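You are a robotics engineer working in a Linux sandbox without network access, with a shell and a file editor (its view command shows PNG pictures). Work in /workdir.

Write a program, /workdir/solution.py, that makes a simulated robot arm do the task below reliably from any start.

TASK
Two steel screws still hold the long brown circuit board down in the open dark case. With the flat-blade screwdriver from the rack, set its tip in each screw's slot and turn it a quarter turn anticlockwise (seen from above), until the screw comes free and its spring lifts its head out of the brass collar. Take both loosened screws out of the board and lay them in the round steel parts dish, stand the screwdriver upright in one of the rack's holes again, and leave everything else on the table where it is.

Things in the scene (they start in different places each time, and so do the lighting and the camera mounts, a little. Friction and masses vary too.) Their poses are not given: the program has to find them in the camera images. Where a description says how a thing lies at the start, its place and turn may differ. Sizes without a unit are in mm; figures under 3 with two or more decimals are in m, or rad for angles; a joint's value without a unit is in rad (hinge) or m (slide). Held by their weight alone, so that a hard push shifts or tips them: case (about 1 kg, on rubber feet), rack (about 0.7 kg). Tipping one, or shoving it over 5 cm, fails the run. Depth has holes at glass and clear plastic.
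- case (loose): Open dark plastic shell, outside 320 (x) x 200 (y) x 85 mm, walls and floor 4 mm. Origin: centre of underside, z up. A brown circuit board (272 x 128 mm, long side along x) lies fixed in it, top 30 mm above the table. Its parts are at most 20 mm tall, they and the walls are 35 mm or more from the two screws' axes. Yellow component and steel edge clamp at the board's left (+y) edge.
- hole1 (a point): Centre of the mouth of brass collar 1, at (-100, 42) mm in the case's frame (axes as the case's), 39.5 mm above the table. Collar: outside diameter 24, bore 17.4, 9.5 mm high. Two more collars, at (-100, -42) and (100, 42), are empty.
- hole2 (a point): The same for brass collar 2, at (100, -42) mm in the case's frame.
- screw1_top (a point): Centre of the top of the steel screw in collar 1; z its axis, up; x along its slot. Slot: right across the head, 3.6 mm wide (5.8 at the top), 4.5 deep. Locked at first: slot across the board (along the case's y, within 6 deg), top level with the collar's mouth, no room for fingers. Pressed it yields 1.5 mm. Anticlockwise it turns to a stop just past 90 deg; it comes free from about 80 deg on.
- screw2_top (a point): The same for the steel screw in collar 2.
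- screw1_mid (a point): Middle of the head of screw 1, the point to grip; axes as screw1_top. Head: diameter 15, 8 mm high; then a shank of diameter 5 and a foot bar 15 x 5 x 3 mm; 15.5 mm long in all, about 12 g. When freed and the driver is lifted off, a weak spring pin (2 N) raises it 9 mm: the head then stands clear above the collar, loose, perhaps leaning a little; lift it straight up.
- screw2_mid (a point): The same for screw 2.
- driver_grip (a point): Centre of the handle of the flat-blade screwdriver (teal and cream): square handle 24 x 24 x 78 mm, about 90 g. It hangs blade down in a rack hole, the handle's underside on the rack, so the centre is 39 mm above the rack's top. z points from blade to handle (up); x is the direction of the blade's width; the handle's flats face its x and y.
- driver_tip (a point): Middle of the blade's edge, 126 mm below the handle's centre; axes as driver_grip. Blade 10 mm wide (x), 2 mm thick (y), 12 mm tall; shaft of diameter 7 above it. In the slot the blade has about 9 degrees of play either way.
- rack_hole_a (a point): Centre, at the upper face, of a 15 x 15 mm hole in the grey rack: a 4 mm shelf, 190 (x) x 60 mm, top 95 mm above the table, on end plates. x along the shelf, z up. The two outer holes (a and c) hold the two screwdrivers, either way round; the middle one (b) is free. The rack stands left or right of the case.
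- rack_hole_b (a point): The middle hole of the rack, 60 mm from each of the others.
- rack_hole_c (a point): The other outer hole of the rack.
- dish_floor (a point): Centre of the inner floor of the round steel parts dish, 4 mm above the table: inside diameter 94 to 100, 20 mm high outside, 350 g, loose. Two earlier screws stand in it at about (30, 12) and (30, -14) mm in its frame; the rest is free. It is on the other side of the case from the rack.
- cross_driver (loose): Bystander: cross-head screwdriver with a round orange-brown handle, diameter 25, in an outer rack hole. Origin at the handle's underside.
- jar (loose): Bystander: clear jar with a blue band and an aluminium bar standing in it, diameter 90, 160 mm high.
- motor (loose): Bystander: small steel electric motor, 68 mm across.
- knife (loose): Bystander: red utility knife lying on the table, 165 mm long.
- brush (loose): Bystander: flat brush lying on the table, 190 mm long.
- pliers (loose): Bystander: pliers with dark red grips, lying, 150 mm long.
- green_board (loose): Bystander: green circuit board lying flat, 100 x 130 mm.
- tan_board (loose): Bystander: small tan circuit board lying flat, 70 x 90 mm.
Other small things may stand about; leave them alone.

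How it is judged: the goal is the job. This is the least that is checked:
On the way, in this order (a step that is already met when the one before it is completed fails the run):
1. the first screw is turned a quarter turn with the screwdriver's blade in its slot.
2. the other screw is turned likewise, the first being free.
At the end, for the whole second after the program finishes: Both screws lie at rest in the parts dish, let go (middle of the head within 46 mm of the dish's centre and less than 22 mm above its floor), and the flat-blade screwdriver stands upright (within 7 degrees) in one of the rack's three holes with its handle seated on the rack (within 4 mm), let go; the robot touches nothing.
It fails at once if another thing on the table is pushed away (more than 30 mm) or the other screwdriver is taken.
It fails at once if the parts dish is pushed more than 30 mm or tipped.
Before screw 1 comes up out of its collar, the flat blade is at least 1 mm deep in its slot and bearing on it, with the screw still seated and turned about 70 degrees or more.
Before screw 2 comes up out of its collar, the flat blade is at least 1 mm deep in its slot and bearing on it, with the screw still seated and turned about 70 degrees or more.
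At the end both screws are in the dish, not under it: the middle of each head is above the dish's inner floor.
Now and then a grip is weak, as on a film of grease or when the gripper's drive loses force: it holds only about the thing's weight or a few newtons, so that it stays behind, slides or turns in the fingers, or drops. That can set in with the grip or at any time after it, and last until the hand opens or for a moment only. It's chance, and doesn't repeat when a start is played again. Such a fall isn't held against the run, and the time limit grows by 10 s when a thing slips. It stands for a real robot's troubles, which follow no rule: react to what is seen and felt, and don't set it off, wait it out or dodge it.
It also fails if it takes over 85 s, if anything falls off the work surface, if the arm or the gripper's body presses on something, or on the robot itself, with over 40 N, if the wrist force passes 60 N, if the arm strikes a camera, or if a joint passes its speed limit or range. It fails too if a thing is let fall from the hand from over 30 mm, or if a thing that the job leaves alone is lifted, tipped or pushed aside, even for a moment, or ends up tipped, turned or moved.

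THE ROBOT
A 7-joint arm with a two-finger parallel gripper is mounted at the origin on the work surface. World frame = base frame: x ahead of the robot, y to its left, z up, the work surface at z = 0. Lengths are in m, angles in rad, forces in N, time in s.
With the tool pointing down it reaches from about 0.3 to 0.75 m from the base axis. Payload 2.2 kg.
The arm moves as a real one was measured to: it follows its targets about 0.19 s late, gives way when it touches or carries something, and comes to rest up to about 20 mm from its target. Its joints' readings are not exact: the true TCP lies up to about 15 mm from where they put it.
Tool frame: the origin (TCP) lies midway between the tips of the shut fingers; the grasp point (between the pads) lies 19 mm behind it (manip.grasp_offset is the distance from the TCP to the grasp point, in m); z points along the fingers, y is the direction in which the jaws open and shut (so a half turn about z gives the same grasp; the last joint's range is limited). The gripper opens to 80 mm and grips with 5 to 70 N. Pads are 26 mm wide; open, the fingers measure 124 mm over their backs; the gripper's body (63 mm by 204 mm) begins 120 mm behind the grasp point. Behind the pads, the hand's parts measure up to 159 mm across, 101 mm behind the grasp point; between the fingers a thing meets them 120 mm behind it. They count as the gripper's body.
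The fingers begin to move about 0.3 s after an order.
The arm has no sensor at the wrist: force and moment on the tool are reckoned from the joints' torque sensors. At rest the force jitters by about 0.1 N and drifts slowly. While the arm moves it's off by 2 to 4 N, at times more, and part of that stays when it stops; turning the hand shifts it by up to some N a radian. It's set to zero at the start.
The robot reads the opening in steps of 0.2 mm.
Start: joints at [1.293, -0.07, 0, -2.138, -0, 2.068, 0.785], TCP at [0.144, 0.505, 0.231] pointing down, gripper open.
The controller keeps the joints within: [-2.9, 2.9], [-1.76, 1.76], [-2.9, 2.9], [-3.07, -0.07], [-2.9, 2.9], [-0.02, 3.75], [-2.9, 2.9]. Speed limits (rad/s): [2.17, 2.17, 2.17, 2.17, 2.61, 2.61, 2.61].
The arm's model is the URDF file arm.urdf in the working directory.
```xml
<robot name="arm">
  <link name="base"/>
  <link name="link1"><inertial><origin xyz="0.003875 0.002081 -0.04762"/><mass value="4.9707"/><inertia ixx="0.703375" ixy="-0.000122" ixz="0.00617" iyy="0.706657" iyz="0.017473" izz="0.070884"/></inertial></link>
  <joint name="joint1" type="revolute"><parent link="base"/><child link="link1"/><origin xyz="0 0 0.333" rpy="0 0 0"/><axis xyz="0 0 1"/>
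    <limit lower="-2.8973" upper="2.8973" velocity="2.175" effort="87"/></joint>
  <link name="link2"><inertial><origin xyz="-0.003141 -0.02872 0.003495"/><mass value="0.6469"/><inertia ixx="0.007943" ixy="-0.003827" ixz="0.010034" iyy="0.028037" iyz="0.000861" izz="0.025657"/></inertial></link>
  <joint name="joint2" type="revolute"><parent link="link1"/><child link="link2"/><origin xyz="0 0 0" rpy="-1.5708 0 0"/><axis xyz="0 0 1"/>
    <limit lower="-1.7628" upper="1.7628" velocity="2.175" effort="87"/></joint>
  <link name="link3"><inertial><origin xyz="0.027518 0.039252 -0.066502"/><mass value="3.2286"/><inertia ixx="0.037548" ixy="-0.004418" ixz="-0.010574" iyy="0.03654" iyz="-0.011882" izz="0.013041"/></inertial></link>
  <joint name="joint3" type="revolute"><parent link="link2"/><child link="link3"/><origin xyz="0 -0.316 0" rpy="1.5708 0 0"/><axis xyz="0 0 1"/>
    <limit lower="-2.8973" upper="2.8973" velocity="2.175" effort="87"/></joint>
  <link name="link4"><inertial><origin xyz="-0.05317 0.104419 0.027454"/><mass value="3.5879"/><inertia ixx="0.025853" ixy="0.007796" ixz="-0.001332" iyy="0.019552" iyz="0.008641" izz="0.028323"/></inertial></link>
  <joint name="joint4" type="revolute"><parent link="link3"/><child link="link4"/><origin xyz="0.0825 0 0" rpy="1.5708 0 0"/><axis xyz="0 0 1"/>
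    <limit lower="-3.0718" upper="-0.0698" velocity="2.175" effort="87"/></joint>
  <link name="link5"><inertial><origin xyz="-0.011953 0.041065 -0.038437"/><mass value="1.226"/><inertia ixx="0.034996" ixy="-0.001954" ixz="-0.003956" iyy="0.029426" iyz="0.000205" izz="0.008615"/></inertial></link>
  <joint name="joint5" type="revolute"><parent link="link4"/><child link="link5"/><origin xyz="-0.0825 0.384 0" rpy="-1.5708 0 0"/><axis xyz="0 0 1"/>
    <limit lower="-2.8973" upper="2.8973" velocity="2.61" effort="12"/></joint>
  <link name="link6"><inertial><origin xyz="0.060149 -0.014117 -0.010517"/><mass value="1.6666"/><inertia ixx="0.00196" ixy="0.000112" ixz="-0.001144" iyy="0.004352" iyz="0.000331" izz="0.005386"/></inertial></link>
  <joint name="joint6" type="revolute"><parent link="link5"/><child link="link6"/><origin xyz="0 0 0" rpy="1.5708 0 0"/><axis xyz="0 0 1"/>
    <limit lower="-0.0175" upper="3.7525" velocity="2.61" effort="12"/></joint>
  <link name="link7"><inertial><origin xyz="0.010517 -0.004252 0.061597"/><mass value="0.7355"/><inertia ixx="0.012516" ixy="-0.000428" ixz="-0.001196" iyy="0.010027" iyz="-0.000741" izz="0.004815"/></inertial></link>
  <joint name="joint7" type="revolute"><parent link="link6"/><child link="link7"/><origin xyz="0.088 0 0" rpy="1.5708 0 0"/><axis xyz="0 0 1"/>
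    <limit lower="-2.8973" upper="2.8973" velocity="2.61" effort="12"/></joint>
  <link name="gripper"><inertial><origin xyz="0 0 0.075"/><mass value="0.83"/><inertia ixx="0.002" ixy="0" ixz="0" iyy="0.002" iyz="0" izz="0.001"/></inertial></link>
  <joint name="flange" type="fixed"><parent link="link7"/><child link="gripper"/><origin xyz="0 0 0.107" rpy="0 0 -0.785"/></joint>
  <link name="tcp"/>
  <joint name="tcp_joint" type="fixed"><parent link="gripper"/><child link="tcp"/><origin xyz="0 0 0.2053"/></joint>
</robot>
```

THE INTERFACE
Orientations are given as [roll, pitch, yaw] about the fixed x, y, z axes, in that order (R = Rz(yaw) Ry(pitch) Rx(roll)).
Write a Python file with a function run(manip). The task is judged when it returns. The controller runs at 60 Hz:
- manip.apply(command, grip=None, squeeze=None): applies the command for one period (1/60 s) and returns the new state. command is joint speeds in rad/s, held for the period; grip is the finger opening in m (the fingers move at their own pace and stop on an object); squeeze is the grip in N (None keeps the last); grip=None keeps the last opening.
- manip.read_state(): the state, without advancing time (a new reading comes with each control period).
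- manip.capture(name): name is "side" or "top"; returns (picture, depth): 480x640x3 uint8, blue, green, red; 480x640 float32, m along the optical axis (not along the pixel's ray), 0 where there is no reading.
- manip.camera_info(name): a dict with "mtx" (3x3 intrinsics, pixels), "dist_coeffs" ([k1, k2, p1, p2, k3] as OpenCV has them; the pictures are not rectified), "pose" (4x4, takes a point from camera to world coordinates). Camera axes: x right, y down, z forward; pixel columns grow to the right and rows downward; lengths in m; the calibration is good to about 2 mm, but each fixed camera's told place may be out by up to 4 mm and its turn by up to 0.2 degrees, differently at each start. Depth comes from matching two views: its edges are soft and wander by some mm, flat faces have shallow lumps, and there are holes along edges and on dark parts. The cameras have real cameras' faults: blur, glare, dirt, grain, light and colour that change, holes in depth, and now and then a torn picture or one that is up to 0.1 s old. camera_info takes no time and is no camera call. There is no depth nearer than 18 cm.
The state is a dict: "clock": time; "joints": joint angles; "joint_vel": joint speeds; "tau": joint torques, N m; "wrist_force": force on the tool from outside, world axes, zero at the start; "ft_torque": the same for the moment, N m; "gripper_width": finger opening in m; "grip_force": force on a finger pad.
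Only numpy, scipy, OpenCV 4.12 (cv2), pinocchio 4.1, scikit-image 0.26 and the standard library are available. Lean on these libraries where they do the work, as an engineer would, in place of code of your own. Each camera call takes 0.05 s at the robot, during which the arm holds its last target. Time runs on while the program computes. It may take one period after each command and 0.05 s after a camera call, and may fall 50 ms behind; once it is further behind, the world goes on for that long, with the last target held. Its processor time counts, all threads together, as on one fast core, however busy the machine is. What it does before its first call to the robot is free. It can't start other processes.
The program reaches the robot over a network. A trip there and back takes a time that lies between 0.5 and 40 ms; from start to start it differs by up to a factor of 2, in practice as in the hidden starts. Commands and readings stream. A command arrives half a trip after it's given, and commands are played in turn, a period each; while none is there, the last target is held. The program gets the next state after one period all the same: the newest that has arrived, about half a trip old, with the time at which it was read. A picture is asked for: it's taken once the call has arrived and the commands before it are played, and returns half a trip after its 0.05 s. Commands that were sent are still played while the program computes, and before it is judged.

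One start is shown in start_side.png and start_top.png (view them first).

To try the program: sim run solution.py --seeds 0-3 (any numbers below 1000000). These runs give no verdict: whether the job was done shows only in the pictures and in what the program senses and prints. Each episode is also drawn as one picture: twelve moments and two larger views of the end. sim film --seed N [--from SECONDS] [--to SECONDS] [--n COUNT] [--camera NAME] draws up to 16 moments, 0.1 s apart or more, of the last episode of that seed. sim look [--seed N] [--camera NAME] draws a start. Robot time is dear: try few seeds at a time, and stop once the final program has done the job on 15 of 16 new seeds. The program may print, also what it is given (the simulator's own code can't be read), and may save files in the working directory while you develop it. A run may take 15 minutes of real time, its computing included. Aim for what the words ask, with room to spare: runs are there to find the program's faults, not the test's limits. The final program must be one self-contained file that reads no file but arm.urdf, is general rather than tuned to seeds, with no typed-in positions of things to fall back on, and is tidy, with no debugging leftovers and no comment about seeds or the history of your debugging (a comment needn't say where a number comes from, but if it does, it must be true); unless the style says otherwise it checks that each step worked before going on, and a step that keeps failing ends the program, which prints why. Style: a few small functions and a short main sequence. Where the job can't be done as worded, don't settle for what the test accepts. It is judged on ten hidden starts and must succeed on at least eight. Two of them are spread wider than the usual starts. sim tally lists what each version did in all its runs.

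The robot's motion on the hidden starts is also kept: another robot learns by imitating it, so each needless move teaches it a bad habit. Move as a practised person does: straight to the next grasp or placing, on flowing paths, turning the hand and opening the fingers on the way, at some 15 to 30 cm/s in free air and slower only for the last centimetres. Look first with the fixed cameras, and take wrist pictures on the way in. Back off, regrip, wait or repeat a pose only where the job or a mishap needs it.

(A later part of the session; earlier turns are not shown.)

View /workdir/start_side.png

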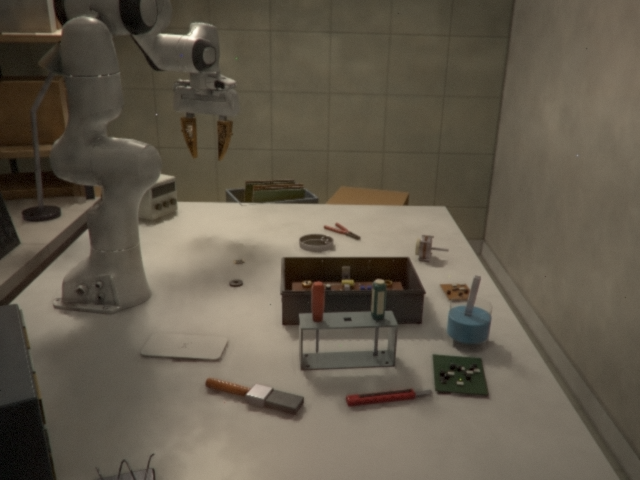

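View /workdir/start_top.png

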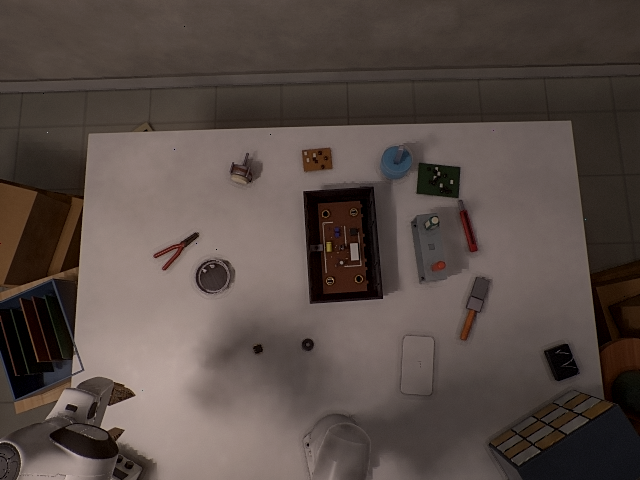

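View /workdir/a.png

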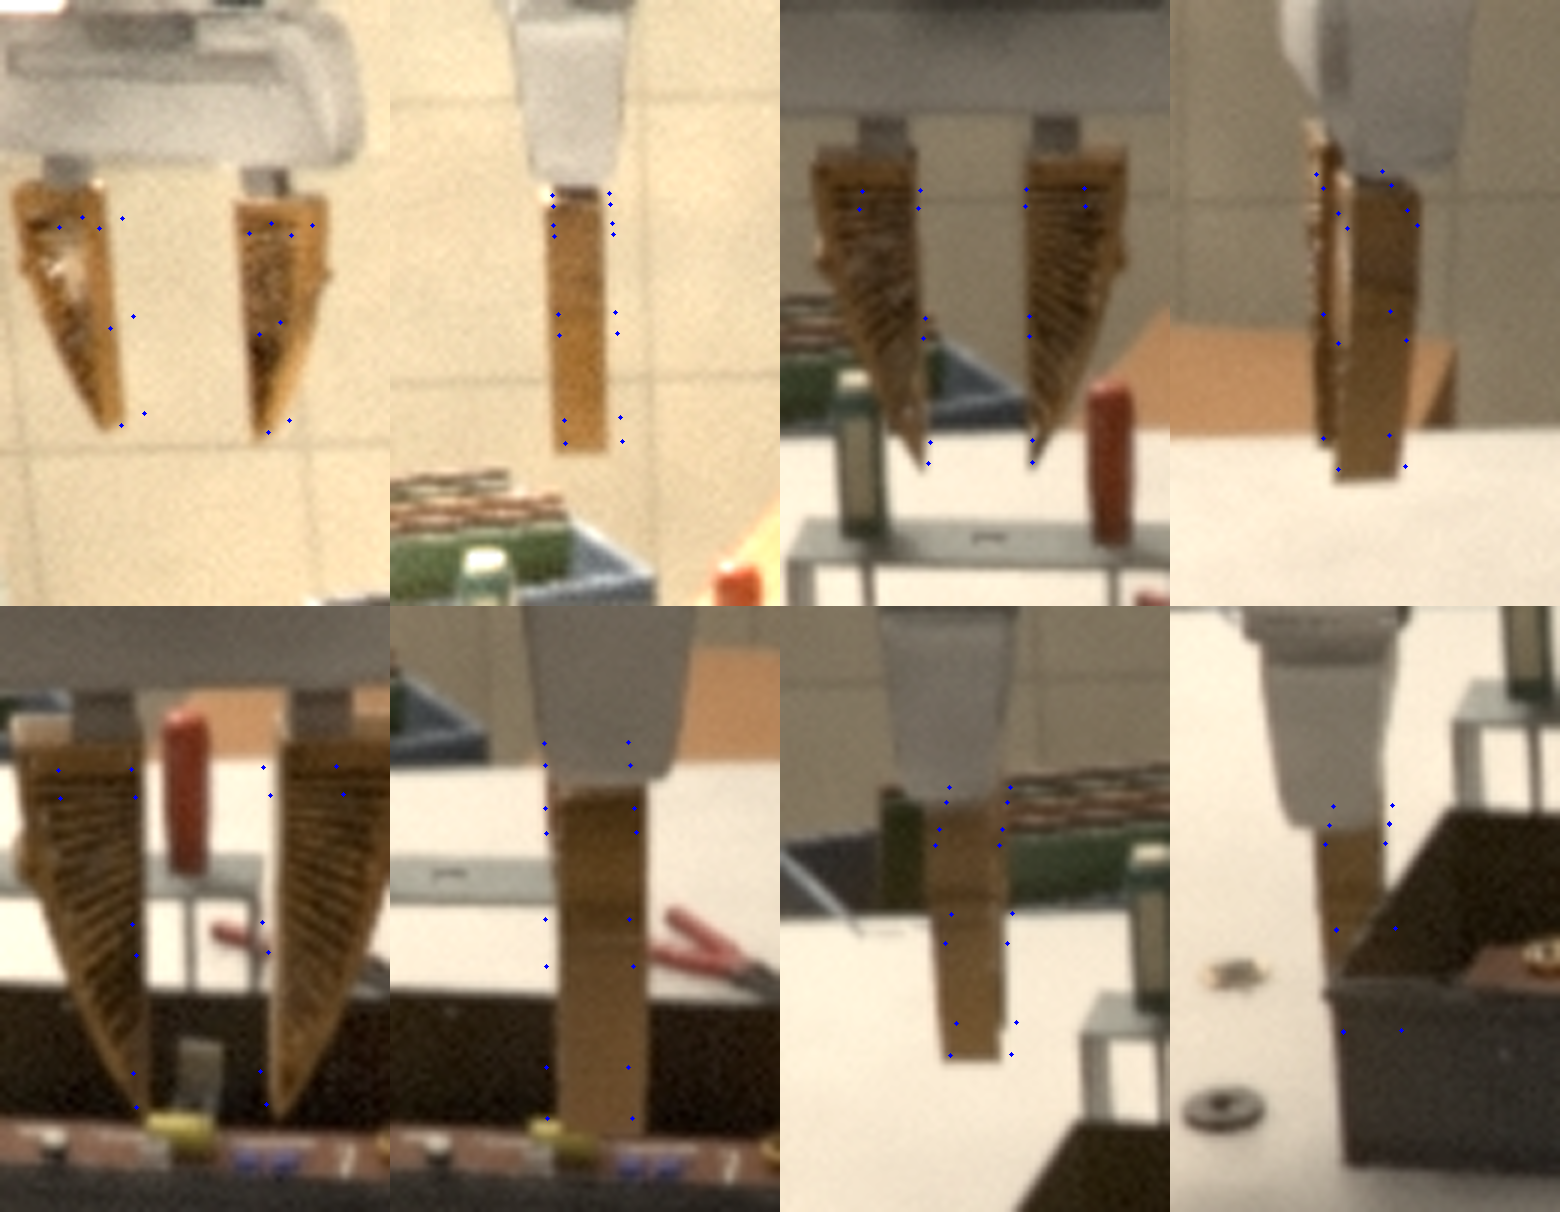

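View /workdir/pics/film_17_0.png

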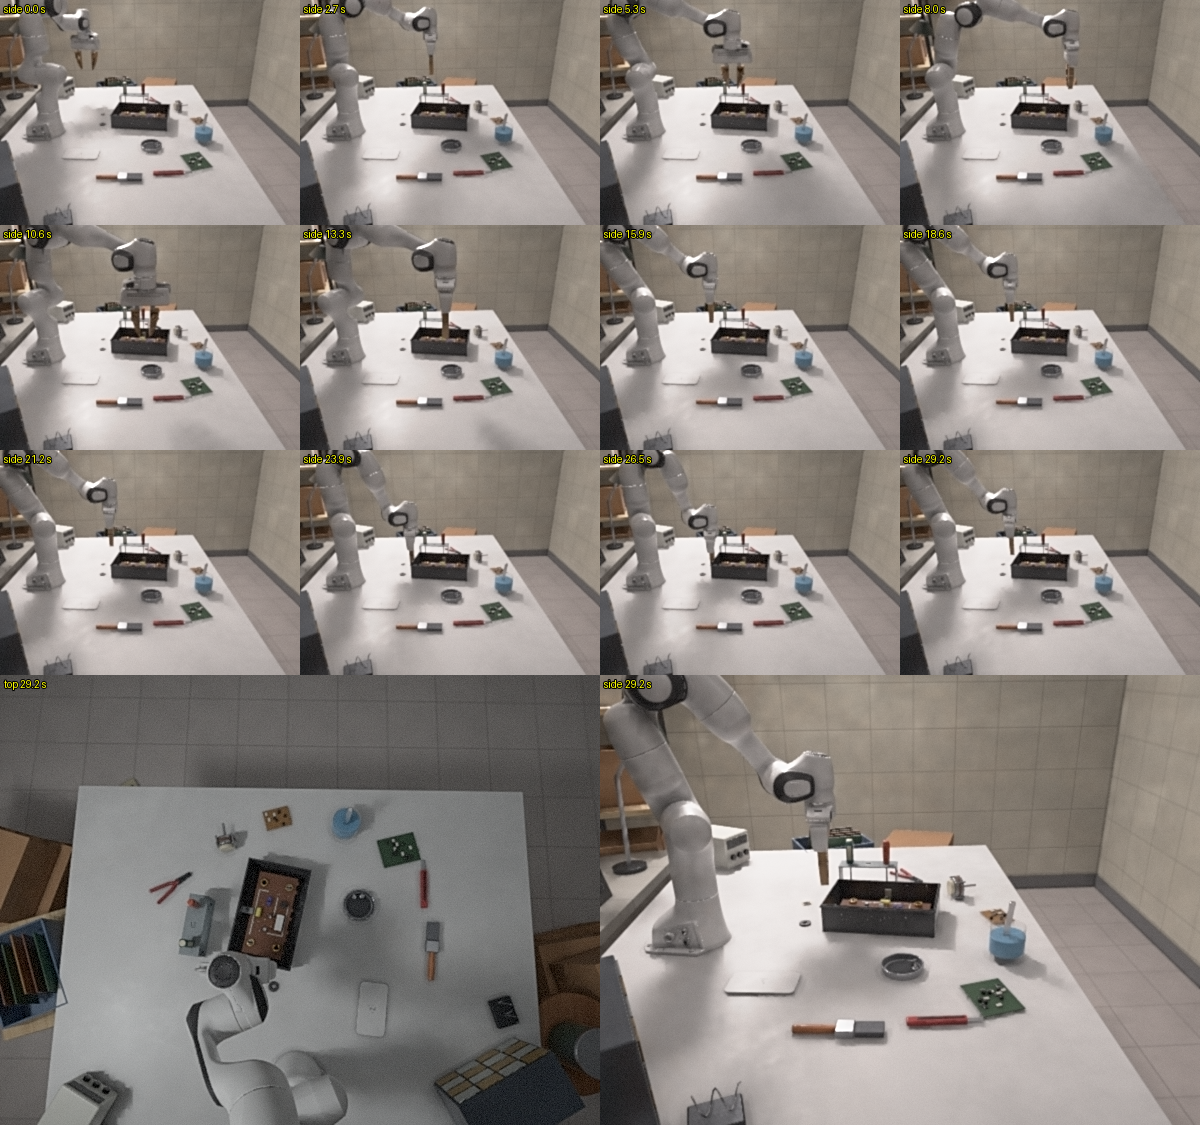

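```bash
cd /workdir; cat > p_head.py <<'E'
"""Undo two quarter-turn screws, lay them in the parts dish and put the screwdriver back."""
import itertools

import cv2
import numpy as np
import pinocchio as pin

cv2.setNumThreads(1)
UP = np.array([0.0, 0.0, 1.0])
COLLAR_TOP, RACK_TOP = 0.0395, 0.095
COLLARS = np.array([[-0.1, 0.042, COLLAR_TOP], [0.1, -0.042, COLLAR_TOP],
                    [-0.1, -0.042, COLLAR_TOP], [0.1, 0.042, COLLAR_TOP]])


class Failure(Exception):
    """A step that keeps failing."""


def rot_z(angle):
    return pin.rpy.rpyToMatrix(0.0, 0.0, angle)


def box(length, width, z0, z1):
    return np.array(list(itertools.product((-length / 2, length / 2), (-width / 2, width / 2), (z0, z1))))


def disc(radius, z):
    a = np.linspace(0, 2 * np.pi, 16, endpoint=False)
    return np.c_[radius * np.cos(a), radius * np.sin(a), np.full(16, z)]

E
cat > p_vis.py <<'E'

# ---------------------------------------------------------------- pictures

class Camera:
    def __init__(self, manip, name):
        info = manip.camera_info(name)
        self.manip, self.name = manip, name
        self.mtx, self.dist, self.pose = info["mtx"], info["dist_coeffs"], info["pose"]

    def look(self, count=1):
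        """Take pictures; their median is rid of grain and of a torn frame."""
        shots = [self.manip.capture(self.name) for _ in range(count)]
        pictures = np.float32([picture for picture, _ in shots])
        self.image = pictures[0] if count == 1 else (pictures.sum(0) - pictures.max(0) - pictures.min(0)) / (count - 2)
        self.depth = shots[-1][1]
        smooth = cv2.GaussianBlur(self.image, (0, 0), 0.6)
        self.slopes = [cv2.Sobel(smooth, cv2.CV_32F, dx, 1 - dx, ksize=1) for dx in (1, 0)]

    def project(self, points):
        local = (np.asarray(points) - self.pose[:3, 3]) @ self.pose[:3, :3]
        xy = local[..., :2] / local[..., 2:]
        r2 = (xy ** 2).sum(-1, keepdims=True)
        k1, k2, _, _, k3 = self.dist
        return xy * (1 + r2 * (k1 + r2 * (k2 + r2 * k3))) * np.diag(self.mtx)[:2] + self.mtx[:2, 2]

    def rays(self, pixels):
        xy = cv2.undistortPoints(np.float64(pixels).reshape(-1, 1, 2), self.mtx, self.dist)[:, 0]
        return np.c_[xy, np.ones(len(xy))] @ self.pose[:3, :3].T

    def on_plane(self, pixel, z):
        ray = self.rays(pixel)[0]
        return self.pose[:3, 3] + ray * (z - self.pose[2, 3]) / ray[2]

    def colours(self, points):
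        return sample(self.image, self.project(points))


def sample(image, pixels):
    pixels = np.float32(pixels)
    values = cv2.remap(image, pixels.reshape(-1, pixels.shape[-2], 2), None, cv2.INTER_CUBIC)
    return values.reshape(pixels.shape[:-1] + image.shape[2:])


def outline(shapes, covers=()):
    """Points and normals along the convex hulls of projected shapes, less what the covers hide."""
    points, normals = [], []
    for shape in shapes:
        hull = cv2.convexHull(np.float32(shape))[:, 0]
        for a, b in zip(hull, np.roll(hull, -1, 0)):
            length = np.linalg.norm(b - a)
            count = round(length / 1.5)
            points += [a + (b - a) * (i + 0.5) / count for i in range(count)]
            normals += count * [np.array([b[1] - a[1], a[0] - b[0]]) / max(length, 1e-6)]
    hulls = [cv2.convexHull(np.float32(cover)) for cover in covers]
    seen = [all(cv2.pointPolygonTest(h, (float(u), float(v)), True) < 0.1 for h in hulls) for u, v in points]
    return np.float32(points)[seen], np.float32(normals)[seen]


def match(camera, edges, reach):
    """The pixel shift within reach that lays the edges best on the picture's, and their mean strength."""
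    points, normals = edges
    best = np.zeros(2)
    for span, step in ((reach, 1.0), (0.75, 0.25), (0.125, 0.125)):
        steps = np.arange(-span, span + step / 2, step)
        shifts = best + np.array(list(itertools.product(steps, steps)))
        du, dv = (sample(slope, points + np.float32(shifts)[:, None]) for slope in camera.slopes)
        across = du * normals[:, :1] + dv * normals[:, 1:]
        scores = np.sqrt(np.sqrt(np.einsum("spc,spc->sp", across, across))).mean(1)
        best = shifts[scores.argmax()]
    return best, scores.max()


# ---------------------------------------------------------------- the scene

CELL = 0.004
GRID = np.stack(np.meshgrid(np.arange(0.15, 0.95, CELL), np.arange(-0.6, 0.6, CELL), indexing="ij"), -1)


def plan_view(camera, image, z):
    """The picture redrawn on the table's grid, true for things at height z."""
    return sample(image, camera.project(np.dstack([GRID, np.full(GRID.shape[:2], z)])))


def heights(camera):
    """Height above the table at each pixel; holes take their neighbours' value."""
    v, u = np.indices(camera.depth.shape)
    rays = np.dstack([u, v, np.ones_like(u)]) @ (camera.pose[2, :3] @ np.linalg.inv(camera.mtx))
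    valid = np.float32(camera.depth > 0)
    z = np.float32(camera.pose[2, 3] + rays * camera.depth) * valid
    return np.where(valid, z, cv2.blur(z, (9, 9)) / np.maximum(cv2.blur(valid, (9, 9)), 1e-3))


def find_rectangle(evidence, length, width):
    """Centre and turn of the rectangle that is fullest of evidence and emptiest around."""
    x, y = np.mgrid[-48:49, -48:49] * CELL
    found = []
    for yaw in np.radians(np.arange(-60, 61, 4)):
        along, across = x * np.cos(yaw) + y * np.sin(yaw), y * np.cos(yaw) - x * np.sin(yaw)
        outside = np.maximum(abs(along) - length / 2, abs(across) - width / 2)
        inner, rim = outside < 0, (outside >= 0) & (outside < 0.02)
        score = cv2.filter2D(np.float32(evidence), -1, inner / inner.sum() - rim / rim.sum())
        found.append((score.max(), GRID.reshape(-1, 2)[score.argmax()], yaw))
    _, centre, yaw = max(found, key=lambda f: f[0])
    return np.r_[centre, 0.0], yaw


def fit_flat(camera, shapes, centre, yaw):
    """Refine the place and turn of a thing on the table from its edges."""
    z = shapes[0][0, 2]
    for reach, turns in ((3, (-4, -2, 0, 2, 4)), (1, (-1, 0, 1))):
        yaws = yaw + np.radians(turns)
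        fits = [match(camera, outline([camera.project(s @ rot_z(a).T + centre) for s in shapes]), reach) for a in yaws]
        scores = [score for _, score in fits]
        shift, yaw = fits[np.argmax(scores)][0], yaws[np.argmax(scores)]
        centre = camera.on_plane(camera.project(centre + z * UP) + shift, z) - z * UP
    bend, slope, _ = np.polyfit(yaws - yaws[1], scores, 2)
    return centre, np.clip(yaws[1] - slope / (2 * bend), yaws[0], yaws[2]) if bend < 0 else yaw


def redness(colours):
    return (colours[..., 2] - colours[..., 1]) / (colours.sum(-1) + 30)


def find_case(top):
    centre, yaw = find_rectangle(np.clip(redness(plan_view(top, top.image, 0.03)), -0.1, 0.2), 0.272, 0.128)
    shapes = [box(0.272, 0.128, 0.03, 0.03)] + [disc(r, 0) + c for c in COLLARS for r in (0.0087, 0.012)]
    return fit_flat(top, shapes, centre, yaw)


def find_rack(top):
    level = plan_view(top, heights(top), RACK_TOP)
    centre, yaw = find_rectangle((level > 0.075) & (level < 0.19), 0.19, 0.06)
    return fit_flat(top, [box(0.19, 0.06, RACK_TOP, RACK_TOP), box(0.015, 0.015, RACK_TOP, RACK_TOP)], centre, yaw)


def find_handle(top, holes):
    """Top centre of the flat screwdriver's handle: the less red of the two, found by its cream cap."""
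    caps = [hole + 0.078 * UP for hole in holes]
    cap = min(caps, key=lambda c: redness(top.colours(disc(0.006, 0) + c)).mean())
    steps = np.arange(-0.008, 0.0081, 0.0005)
    places = cap + np.array(list(itertools.product(steps, steps, [0])))
    inner, rim = (top.colours(places[:, None] + disc(r, 0))[..., 2] for r in (0.006, 0.0115))
    return places[(inner.mean(1) - rim.mean(1)).argmax()]


def find_dish(top, allowed):
    """Centre of the low thing with the most complete ring of edges of the dish's size."""
    grey = cv2.GaussianBlur(np.log(plan_view(top, top.image, 0.015).mean(-1).clip(0) + 10), (0, 0), 0.8)
    slope = cv2.Sobel(grey, cv2.CV_32F, 0, 1) + 1j * cv2.Sobel(grey, cv2.CV_32F, 1, 0)
    doubled = slope ** 2 / (abs(slope) ** 2 + 0.2)
    x, y = np.mgrid[-16:17, -16:17] * CELL
    ring = np.exp(-((np.hypot(x, y) - 0.05) / 0.004) ** 2 + 2j * np.arctan2(y, x))
    score = sum(cv2.filter2D(np.float32(part(doubled)), -1, part(ring)) for part in (np.real, np.imag))
    low = cv2.blur(plan_view(top, heights(top), 0.015), (15, 15)) < 0.025
    return np.r_[GRID.reshape(-1, 2)[(score * low * allowed).argmax()], 0.004]

E
cat > t1.py <<'E'
exec(open('p_head.py').read()+open('p_vis.py').read())
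import pickle,glob,time
np.set_printoptions(precision=2,suppress=True,linewidth=170)
class Fake:
    def __init__(s,g): s.g=g;s.i=0
    def camera_info(s,n): return s.g[n]['info']
    def capture(s,n): s.i+=1;return s.g[n]['fr'][s.i%3]
O=[];O2=[]
def draw(cam,c,sz,S,pts):
    c=np.round(c);im=cv2.getRectSubPix(cam.image,sz,tuple(map(float,c)));im=cv2.resize((255*(im/np.percentile(im,98)).clip(0,1)**.7).astype('u1'),None,fx=S,fy=S,interpolation=cv2.INTER_CUBIC)
    for p in pts:
        u=(p-c+np.array(sz)/2)*S
        if 0<=u[0]<im.shape[1] and 0<=u[1]<im.shape[0]: cv2.circle(im,(int(u[0]),int(u[1])),0 if S<5 else 1,(0,255,0),-1)
    return im
if __name__=='__main__':
  for f in sorted(glob.glob('d/s*.pkl')):
    m=Fake(pickle.load(open(f,'rb')));top=Camera(m,'top');side=Camera(m,'side');t0=time.time();top.look(3);side.look(3)
    c,cy=find_case(top);r,ry=find_rack(top);holes=[r+rot_z(ry)@[x,0,RACK_TOP] for x in(-.06,.06)];h=find_handle(top,holes)
    d=find_dish(top,(GRID[...,1]-c[1])*np.sign(c[1]-r[1])>.12);t1=time.time()-t0
    P=lambda cam,s,c,y:cam.project(s@rot_z(y).T+c)
    e=[outline([P(top,s,c,cy) for s in S]) for S in([box(.272,.128,.03,.03)],[box(.32,.2,0,.085)],[disc(.0087,0)+k for k in COLLARS],[disc(.012,0)+k for k in COLLARS])]
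    es=[outline([P(side,box(.32,.2,0,.085),c,cy)]),outline([P(side,box(.19,.06,.091,.095),r,ry)]),outline([P(side,box(.024,.024,-.078,0),h,ry)]),outline([P(side,disc(.012,0)+k,c,cy) for k in COLLARS[[0,3]]])]
    ms=[match(side,k,6)[0] for k in es]
    print(f,'%.2f'%t1,c[:2],'%.1f'%np.degrees(cy),r[:2],'%.1f'%np.degrees(ry),(rot_z(-ry)@(h-r))[:2]*1e3,*[match(top,k,2)[0] for k in e],'|',*ms)
    pts=np.vstack([k[0] for k in e[:3]]+[outline([P(top,box(.19,.06,.095,.095),r,ry)])[0],top.project(disc(.009,0)+h),top.project(disc(.05,.015)+d)])
    O.append(draw(top,top.project((r+d)/2),(260,160),1.5,pts))
    O2.append(draw(side,side.project((c+r)/2+[0,0,.08]),(200,160),2,np.vstack([k[0]+s for k,s in zip(es,ms)])))
  for n,L in(('a',O),('b',O2)): cv2.imwrite(n+'.png',np.vstack([np.hstack(L[i:i+4]) for i in range(0,16,4)]))
E
python t1.py
```

View /workdir/a.png

View /workdir/b.png

```text
d/s00.pkl 0.28 [0.58 0.07] 31.0 [ 0.42 -0.33] -0.8 [-60.01   0.5 ] [-1.25 -1.25] [0.88 2.88] [-1.38 -0.5 ] [0.75 0.  ] | [-6.88  6.88] [0.38 2.5 ] [0.38 2.25] [4.38 0.25]
d/s01.pkl 0.25 [0.5  0.09] -11.2 [0.46 0.32] -7.6 [-60.5   -0.07] [0.12 0.  ] [0.25 0.12] [1.38 0.12] [0.   0.12] | [-0.25  1.38] [-0.62  1.  ] [-0.75 -0.12] [-0.25  0.5 ]
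d/s02.pkl 0.25 [0.6  0.12] -5.0 [0.5  0.32] 7.7 [-60.07  -0.5 ] [0.12 0.  ] [ 0.12 -0.25] [-0.12 -0.12] [0. 0.] | [-0.38 -0.5 ] [-1.38 -0.5 ] [-1.   -1.88] [ 0.12 -1.88]
d/s03.pkl 0.25 [0.55 0.05] 1.9 [ 0.59 -0.22] 10.6 [-60.  -0.] [ 0.   -0.25] [ 1.75 -2.62] [-2.88  1.25] [-2.88  0.  ] | [5.88 6.88] [ 0.88 -0.12] [ 0.88 -0.25] [5.   5.88]
d/s04.pkl 0.25 [ 0.59 -0.01] -9.4 [0.51 0.4 ] 3.0 [59.5   0.03] [0. 0.] [-0.88 -0.38] [1.25 0.12] [-0.25 -0.12] | [ 1.88 -0.25] [0.88 0.  ] [1.   2.38] [ 1.62 -0.75]
d/s05.pkl 0.25 [0.59 0.05] -10.3 [ 0.49 -0.28] -3.2 [59.5  -0.03] [0.12 0.25] [2.   2.88] [-2.75 -0.5 ] [ 0.38 -0.5 ] | [ 4.5  -4.88] [0.88 1.75] [0.88 0.88] [ 2.38 -2.38]
d/s06.pkl 0.25 [0.57 0.08] -2.8 [0.48 0.28] 7.0 [59.44 -0.44] [0. 0.] [ 0.12 -0.5 ] [0.25 0.12] [-0.62  0.25] | [ 0.25 -0.62] [ 0.38 -0.38] [0.62 1.38] [ 0. -1.]
d/s07.pkl 0.24 [ 0.55 -0.12] 6.2 [0.55 0.32] 6.4 [-60.  -0.] [ 0.   -0.12] [0.38 0.38] [-1.12  0.25] [0. 0.] | [-3.5  1. ] [-3.88  0.38] [-3.12  2.75] [-3.75  0.62]
d/s08.pkl 0.24 [0.52 0.11] -6.1 [ 0.44 -0.19] 1.4 [-59.99   0.5 ] [0.12 0.12] [-0.25  1.  ] [-0.12  1.25] [0. 0.] | [-1.88  0.25] [-1.12 -0.62] [-1.12 -0.88] [-1.25  0.12]
d/s09.pkl 0.24 [ 0.52 -0.02] -62.1 [ 0.52 -0.37] -1.7 [-60.51   0.49] [ 0.   -2.25] [-2.12 -1.75] [ 0.12 -0.25] [-1.5   0.38] | [-1.5  -3.38] [0.   0.88] [0.5  0.25] [0.25 6.88]
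d/s10.pkl 0.24 [ 0.59 -0.09] -8.0 [ 0.48 -0.29] 9.9 [-60.09  -0.49] [0. 0.] [-0.12 -0.5 ] [ 0.5 -1. ] [0.   0.12] | [ 1.62 -0.75] [ 1.5  -1.38] [2.38 1.5 ] [ 1. -1.]
d/s11.pkl 0.25 [0.62 0.01] -5.5 [0.55 0.24] -2.1 [60.98  0.54] [ 0.12 -0.12] [-0.75 -0.25] [-0.12  0.  ] [ 0.   -0.12] | [-1.5   1.25] [-1.5   0.88] [-1.5  3. ] [-1.88  0.88]
d/s12.pkl 0.24 [ 0.6 -0. ] -11.0 [ 0.52 -0.34] 6.6 [60.  0.] [0. 0.] [ 0.   -0.38] [0. 0.] [ 0.12 -0.12] | [ 1.88 -1.  ] [ 2.12 -0.88] [ 2.  -1.5] [ 1. -2.]
d/s13.pkl 0.25 [0.5  0.13] -7.2 [0.43 0.4 ] -1.0 [-60.5   -0.01] [ 0.   -0.12] [-0.62  0.25] [ 1.38 -0.12] [0. 0.] | [-1.25  0.75] [-1.62  0.5 ] [-1.38  0.  ] [-0.25  0.25]
d/s14.pkl 0.24 [0.57 0.01] 8.3 [ 0.54 -0.3 ] 0.2 [-59.5  -0. ] [-0.12  0.  ] [-0.12  0.38] [0.   1.25] [0. 0.] | [-1.38  1.5 ] [-1.38  2.12] [-1.    1.12] [-1.38  0.38]
d/s15.pkl 0.25 [0.6  0.09] -11.0 [ 0.61 -0.25] 9.0 [-60.57  -0.42] [0.   0.25] [ 1.38 -2.75] [-2.38 -0.25] [ 0.12 -0.75] | [-6.25 -6.  ] [-0.75  0.62] [-0.12 -0.25] [ 4.25 -3.12]
```

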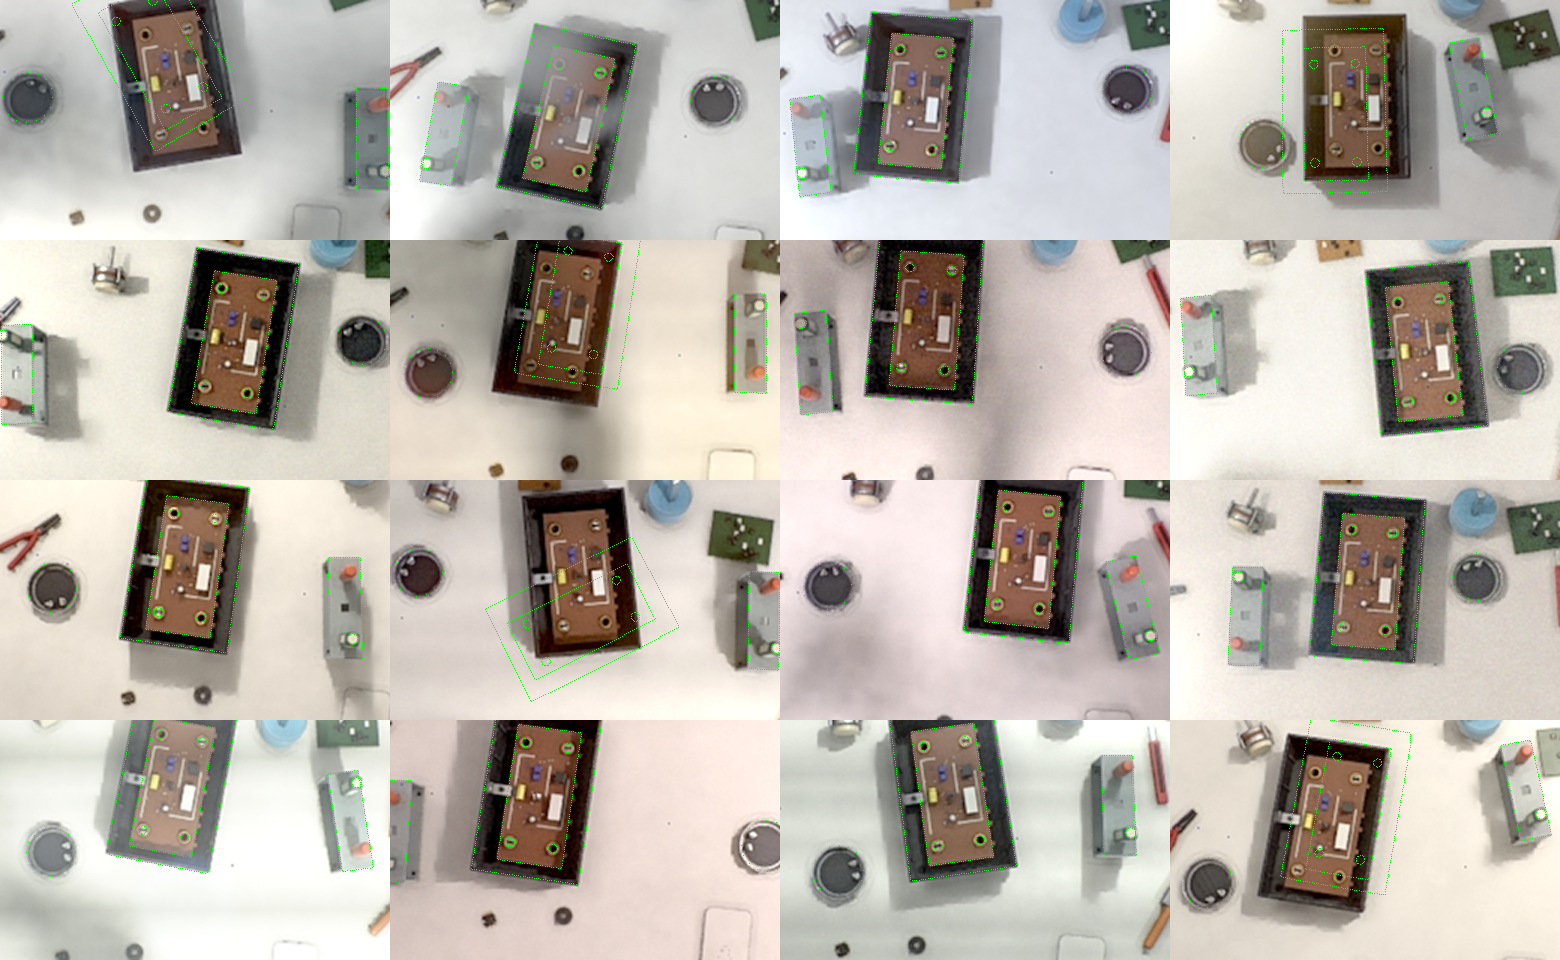

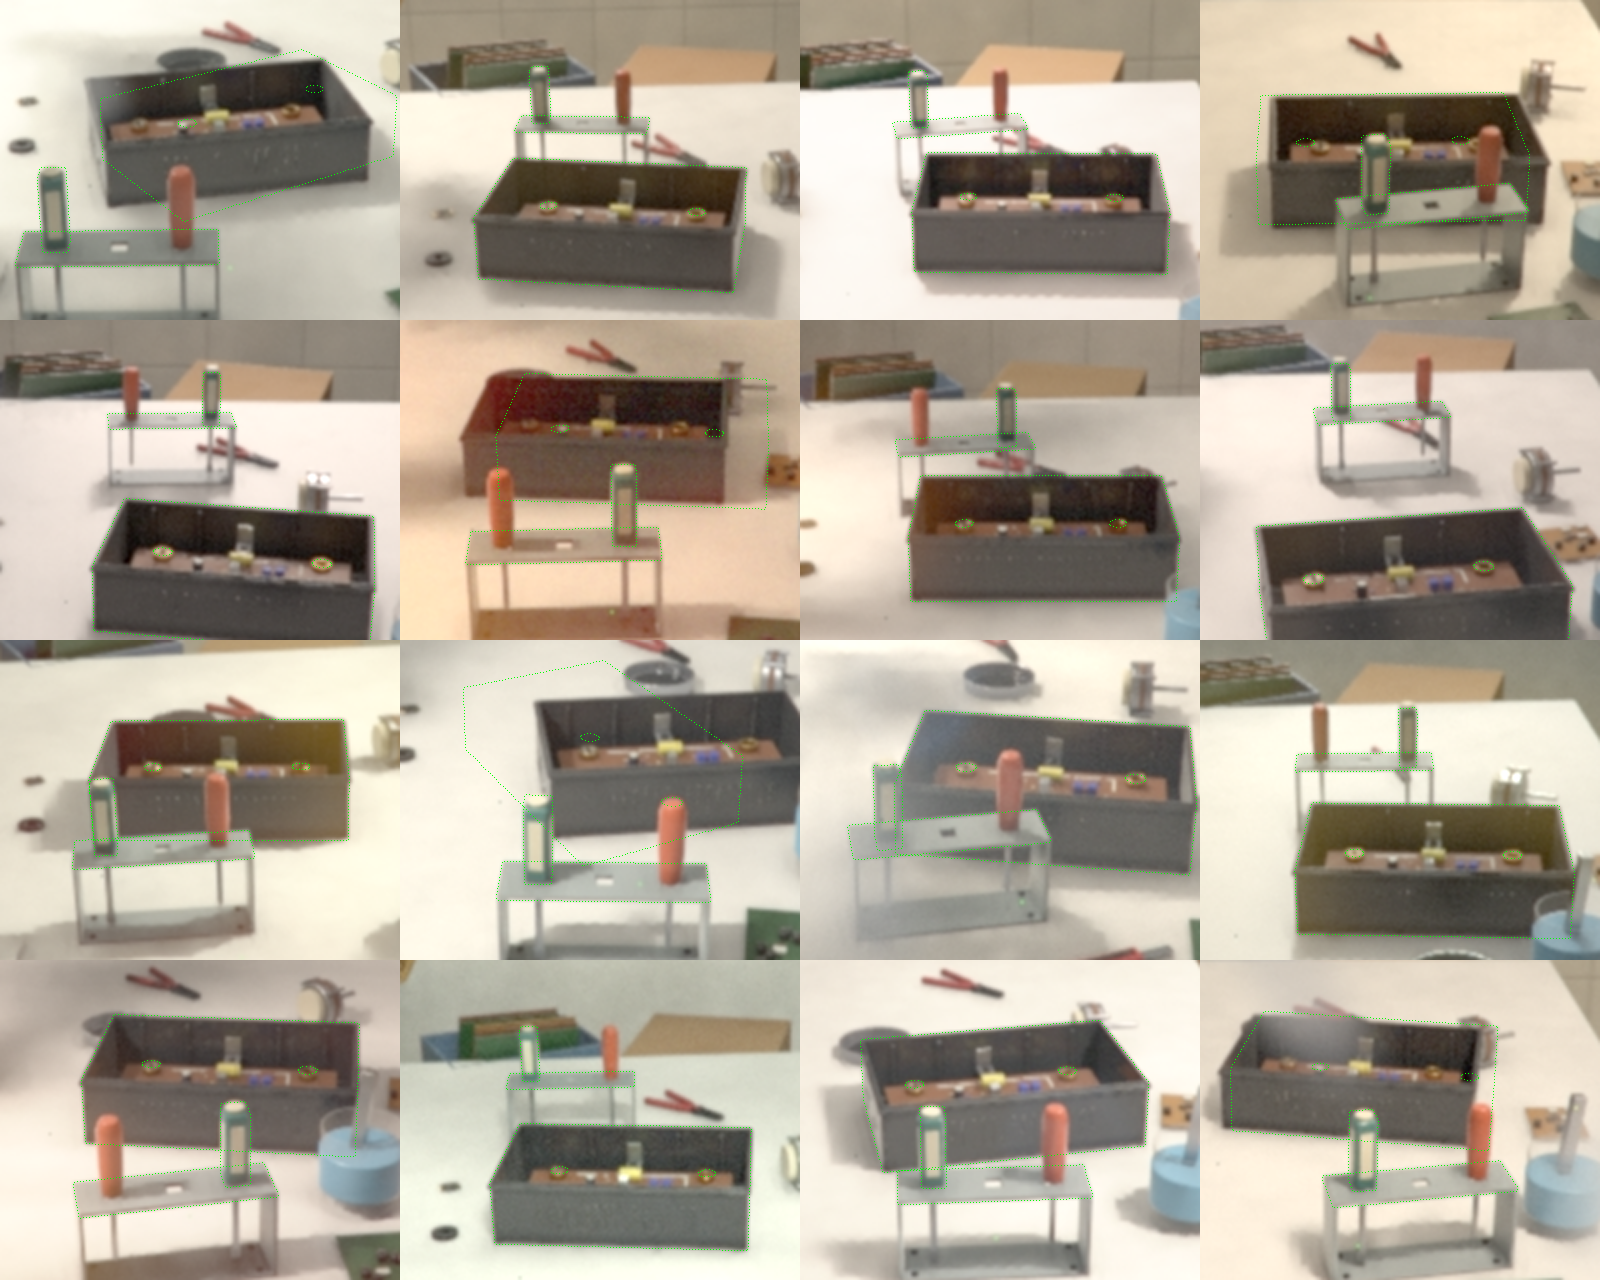

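```bash
cd /workdir; python - <<'E'
s=open('p_vis.py').read()
s=s.replace("""    centre, yaw = find_rectangle(np.clip(redness(plan_view(top, top.image, 0.03)), -0.1, 0.2), 0.272, 0.128)
""","""    grey = plan_view(top, top.image, 0.085).mean(-1)
    dark = 1 - np.clip(grey / np.median(grey), 0.4, 0.9)
    centre, yaw = find_rectangle(dark + 0.2 * (plan_view(top, heights(top), 0.085) > 0.015), 0.324, 0.204)
""")
open('p_vis.py','w').write(s)
E
python t1.py | cut -c1-200
cat > t2.py <<'E'
from t1 import *
D=[]
for f in sorted(glob.glob('d/s*.pkl')):
    m=Fake(pickle.load(open(f,'rb')));top=Camera(m,'top');side=Camera(m,'side');top.look(3);side.look(3)
    c,cy=find_case(top);r,ry=find_rack(top);D.append((top,side,c,cy,r,ry))
    d=find_dish(top,(GRID[...,1]-c[1])*np.sign(c[1]-r[1])>.12);O.append(draw(top,top.project(d),(50,50),5,top.project(disc(.05,.015)+d)))
cv2.imwrite('a.png',np.vstack([np.hstack(O[i:i+4]) for i in range(0,16,4)]))
P=lambda cam,s,c,y:cam.project(s@rot_z(y).T+c)
for l in(0,.001,.002,.003,.004):
    print(l,np.mean([match(t,outline([P(t,box(.32+2*l,.2+2*l,.085,.085),c,cy)]),1)[1] for t,s,c,cy,r,ry in D]),
     np.mean([match(s,outline([P(s,box(.32+2*l,.2+2*l,.085,.085),c,cy)]),5)[1] for t,s,c,cy,r,ry in D]))
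R=[]
for t,s,c,cy,r,ry in D:
    rim=box(.324,.204,.085,.085);col=[np.vstack([disc(.012,0),disc(.012,-.0095)])+k for k in COLLARS[[0,3]]]
    R.append([match(s,outline([P(s,k,*w) for k in K]),5)[0] for K,w in(([rim],(c,cy)),([np.vstack([rim,box(.32,.2,0,0)])],(c,cy)),(col,(c,cy)),([box(.19,.06,.091,.095)],(r,ry)),([box(.19,.06,.095,.095)],(r,ry)))])
R=np.array(R);print((R-R[:,1:2]).reshape(16,-1));print((R-R[:,1:2]).mean(0).ravel(),(R-R[:,1:2]).std(0).ravel())
E
python t2.py
```

View /workdir/a.png

```text
d/s00.pkl 0.27 [0.53 0.04] 10.2 [ 0.42 -0.33] -0.8 [-60.01   0.5 ] [0.12 0.  ] [0.38 0.12] [0.   0.12] [0.12 0.  ] | [0.5  1.88] [0.38 2.5 ] [0.38 2.25] [0.62 0.75]
d/s01.pkl 0.26 [0.5  0.09] -11.2 [0.46 0.32] -7.6 [-60.5   -0.07] [0.12 0.12] [0.25 0.25] [ 1.12 -0.5 ] [0.12 0.25] | [-0.38  1.38] [-0.62  1.  ] [-0.75 -0.12] [-0.38  0.5 ]
d/s02.pkl 0.25 [0.6  0.12] -5.0 [0.5  0.32] 7.7 [-60.07  -0.5 ] [0.12 0.  ] [ 0.12 -0.38] [-0.12 -0.12] [0. 0.] | [-0.25 -0.5 ] [-1.38 -0.5 ] [-1.   -1.88] [ 0.12 -1.88]
d/s03.pkl 0.25 [0.58 0.01] 1.9 [ 0.59 -0.22] 10.6 [-60.  -0.] [0.12 0.12] [-0.75  0.  ] [0.25 1.38] [0. 0.] | [0.25 1.5 ] [ 0.88 -0.12] [ 0.88 -0.25] [-4.12  0.75]
d/s04.pkl 0.24 [ 0.59 -0.01] -9.3 [0.51 0.4 ] 3.0 [59.5   0.03] [0. 0.] [-0.88 -0.25] [1.25 0.12] [-0.25  0.  ] | [ 1.75 -0.25] [0.88 0.  ] [1.   2.38] [ 1.62 -0.75]
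d/s05.pkl 0.25 [0.55 0.09] -9.7 [ 0.49 -0.28] -3.2 [59.5  -0.03] [-0.12  0.12] [-0.25  0.12] [0.25 1.12] [ 0.12 -0.12] | [0.5 1. ] [0.88 1.75] [0.88 0.88] [0.5  1.25]
d/s06.pkl 0.25 [0.57 0.08] -2.8 [0.48 0.28] 7.0 [59.44 -0.44] [0. 0.] [ 0.12 -0.5 ] [0.25 0.12] [-0.62  0.25] | [ 0.25 -0.62] [ 0.38 -0.38] [0.62 1.38] [ 0. -1.]
d/s07.pkl 0.25 [ 0.55 -0.12] 6.2 [0.55 0.32] 6.4 [-60.  -0.] [ 0.   -0.12] [0.25 0.38] [-1.12  0.12] [ 0.   -0.12] | [-3.5  1. ] [-3.88  0.38] [-3.12  2.75] [-3.75  0.62]
d/s08.pkl 0.25 [0.52 0.11] -6.1 [ 0.44 -0.19] 1.4 [-59.99   0.5 ] [0.12 0.12] [-0.25  1.  ] [-0.25  1.38] [-0.12  0.12] | [-1.88  0.25] [-1.12 -0.62] [-1.12 -0.88] [-1.38  0.12]
d/s09.pkl 0.25 [ 0.61 -0.02] 6.6 [ 0.52 -0.37] -1.7 [-60.51   0.49] [0. 0.] [ 0.75 -0.5 ] [0.12 0.  ] [0. 0.] | [0.25 1.12] [0.   0.88] [0.5  0.25] [0.5 0.5]
d/s10.pkl 0.25 [ 0.59 -0.09] -8.0 [ 0.48 -0.29] 9.9 [-60.09  -0.49] [0. 0.] [ 0.  -0.5] [0.12 1.38] [0. 0.] | [ 1.75 -0.75] [ 1.5  -1.38] [2.38 1.5 ] [ 1. -1.]
d/s11.pkl 0.25 [0.62 0.01] -5.5 [0.55 0.24] -2.1 [60.98  0.54] [0.12 0.  ] [ 0.62 -0.12] [-0.12  0.  ] [ 0.   -0.12] | [-1.62  1.25] [-1.5   0.88] [-1.5  3. ] [-2.    0.88]
d/s12.pkl 0.24 [ 0.6 -0. ] -11.0 [ 0.52 -0.34] 6.6 [60.  0.] [-0.12  0.  ] [ 0.   -0.38] [0. 0.] [0.25 0.  ] | [ 1.75 -1.  ] [ 2.12 -0.88] [ 2.  -1.5] [ 0.88 -2.12]
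d/s13.pkl 0.25 [0.5  0.13] -7.2 [0.43 0.4 ] -1.0 [-60.5   -0.01] [0. 0.] [-0.62  0.25] [-1.25  0.  ] [0. 0.] | [-1.25  0.88] [-1.62  0.5 ] [-1.38  0.  ] [-0.25  0.38]
d/s14.pkl 0.24 [0.57 0.01] 8.3 [ 0.54 -0.3 ] 0.2 [-59.5  -0. ] [-0.12  0.12] [-0.12  0.38] [0.   1.38] [0. 0.] | [-1.38  1.5 ] [-1.38  2.12] [-1.    1.12] [-1.38  0.38]
d/s15.pkl 0.24 [0.56 0.14] -10.3 [ 0.61 -0.25] 9.0 [-60.57  -0.42] [0. 0.] [-0.62  0.5 ] [0.   0.12] [ 0.   -0.12] | [0.25 0.5 ] [-0.75  0.62] [-0.12 -0.25] [-1.62 -0.12]
0 9.057264 7.983157
0.001 10.129859 7.8779316
0.002 10.779276 7.6874557
0.003 10.739203 7.4631
0.004 9.986622 7.2389464
[[-0.38 -0.12  0.    0.    0.38 -1.12  0.12  0.38 -0.12  1.75]
 [ 0.62  0.12  0.    0.   -0.38 -1.12 -0.38 -0.62 -0.5   0.38]
 [ 0.12  0.12  0.    0.   -5.25  0.38 -1.   -0.25 -1.12  0.62]
 [ 0.    0.25  0.    0.    0.5  -1.5   0.75 -1.88  0.88 -1.25]
 [ 0.    0.25  0.    0.   -0.25 -1.25 -0.88  0.   -0.75  1.  ]
 [ 0.25  0.12  0.    0.    0.12 -0.5   0.25  0.5   0.25  1.88]
 [-0.12  0.38  0.    0.    0.38 -0.5   0.    0.    0.12  1.  ]
 [-1.   -0.12  0.    0.    0.25 -1.12 -0.25 -0.88  0.   -0.25]
 [ 0.38 -0.38  0.    0.   -0.12 -1.75  0.62 -1.25  0.88  0.  ]
 [-0.38  0.38  0.    0.    0.38 -0.62  0.   -0.5   0.12  0.62]
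 [ 0.    0.    0.    0.   -0.12 -0.88  0.   -0.88  0.   -0.5 ]
 [-0.38  0.12  0.    0.   -0.25 -0.88  0.12 -0.62  0.25  0.25]
 [-0.12  0.    0.    0.   -0.88 -0.75  0.25 -0.12  0.5   1.25]
 [ 0.12  0.25  0.    0.    0.25 -0.5  -0.38 -0.5  -0.5   0.25]
 [ 0.12  1.    0.    0.    0.62 -0.62  0.5   0.38  0.75  1.75]
 [ 0.12  0.12  0.    0.   -0.38 -0.5  -1.25 -0.12 -0.38  1.  ]]
[-0.04  0.16  0.    0.   -0.3  -0.83 -0.09 -0.4   0.02  0.61] [0.36 0.29 0.   0.   1.34 0.48 0.55 0.61 0.56 0.84]
```

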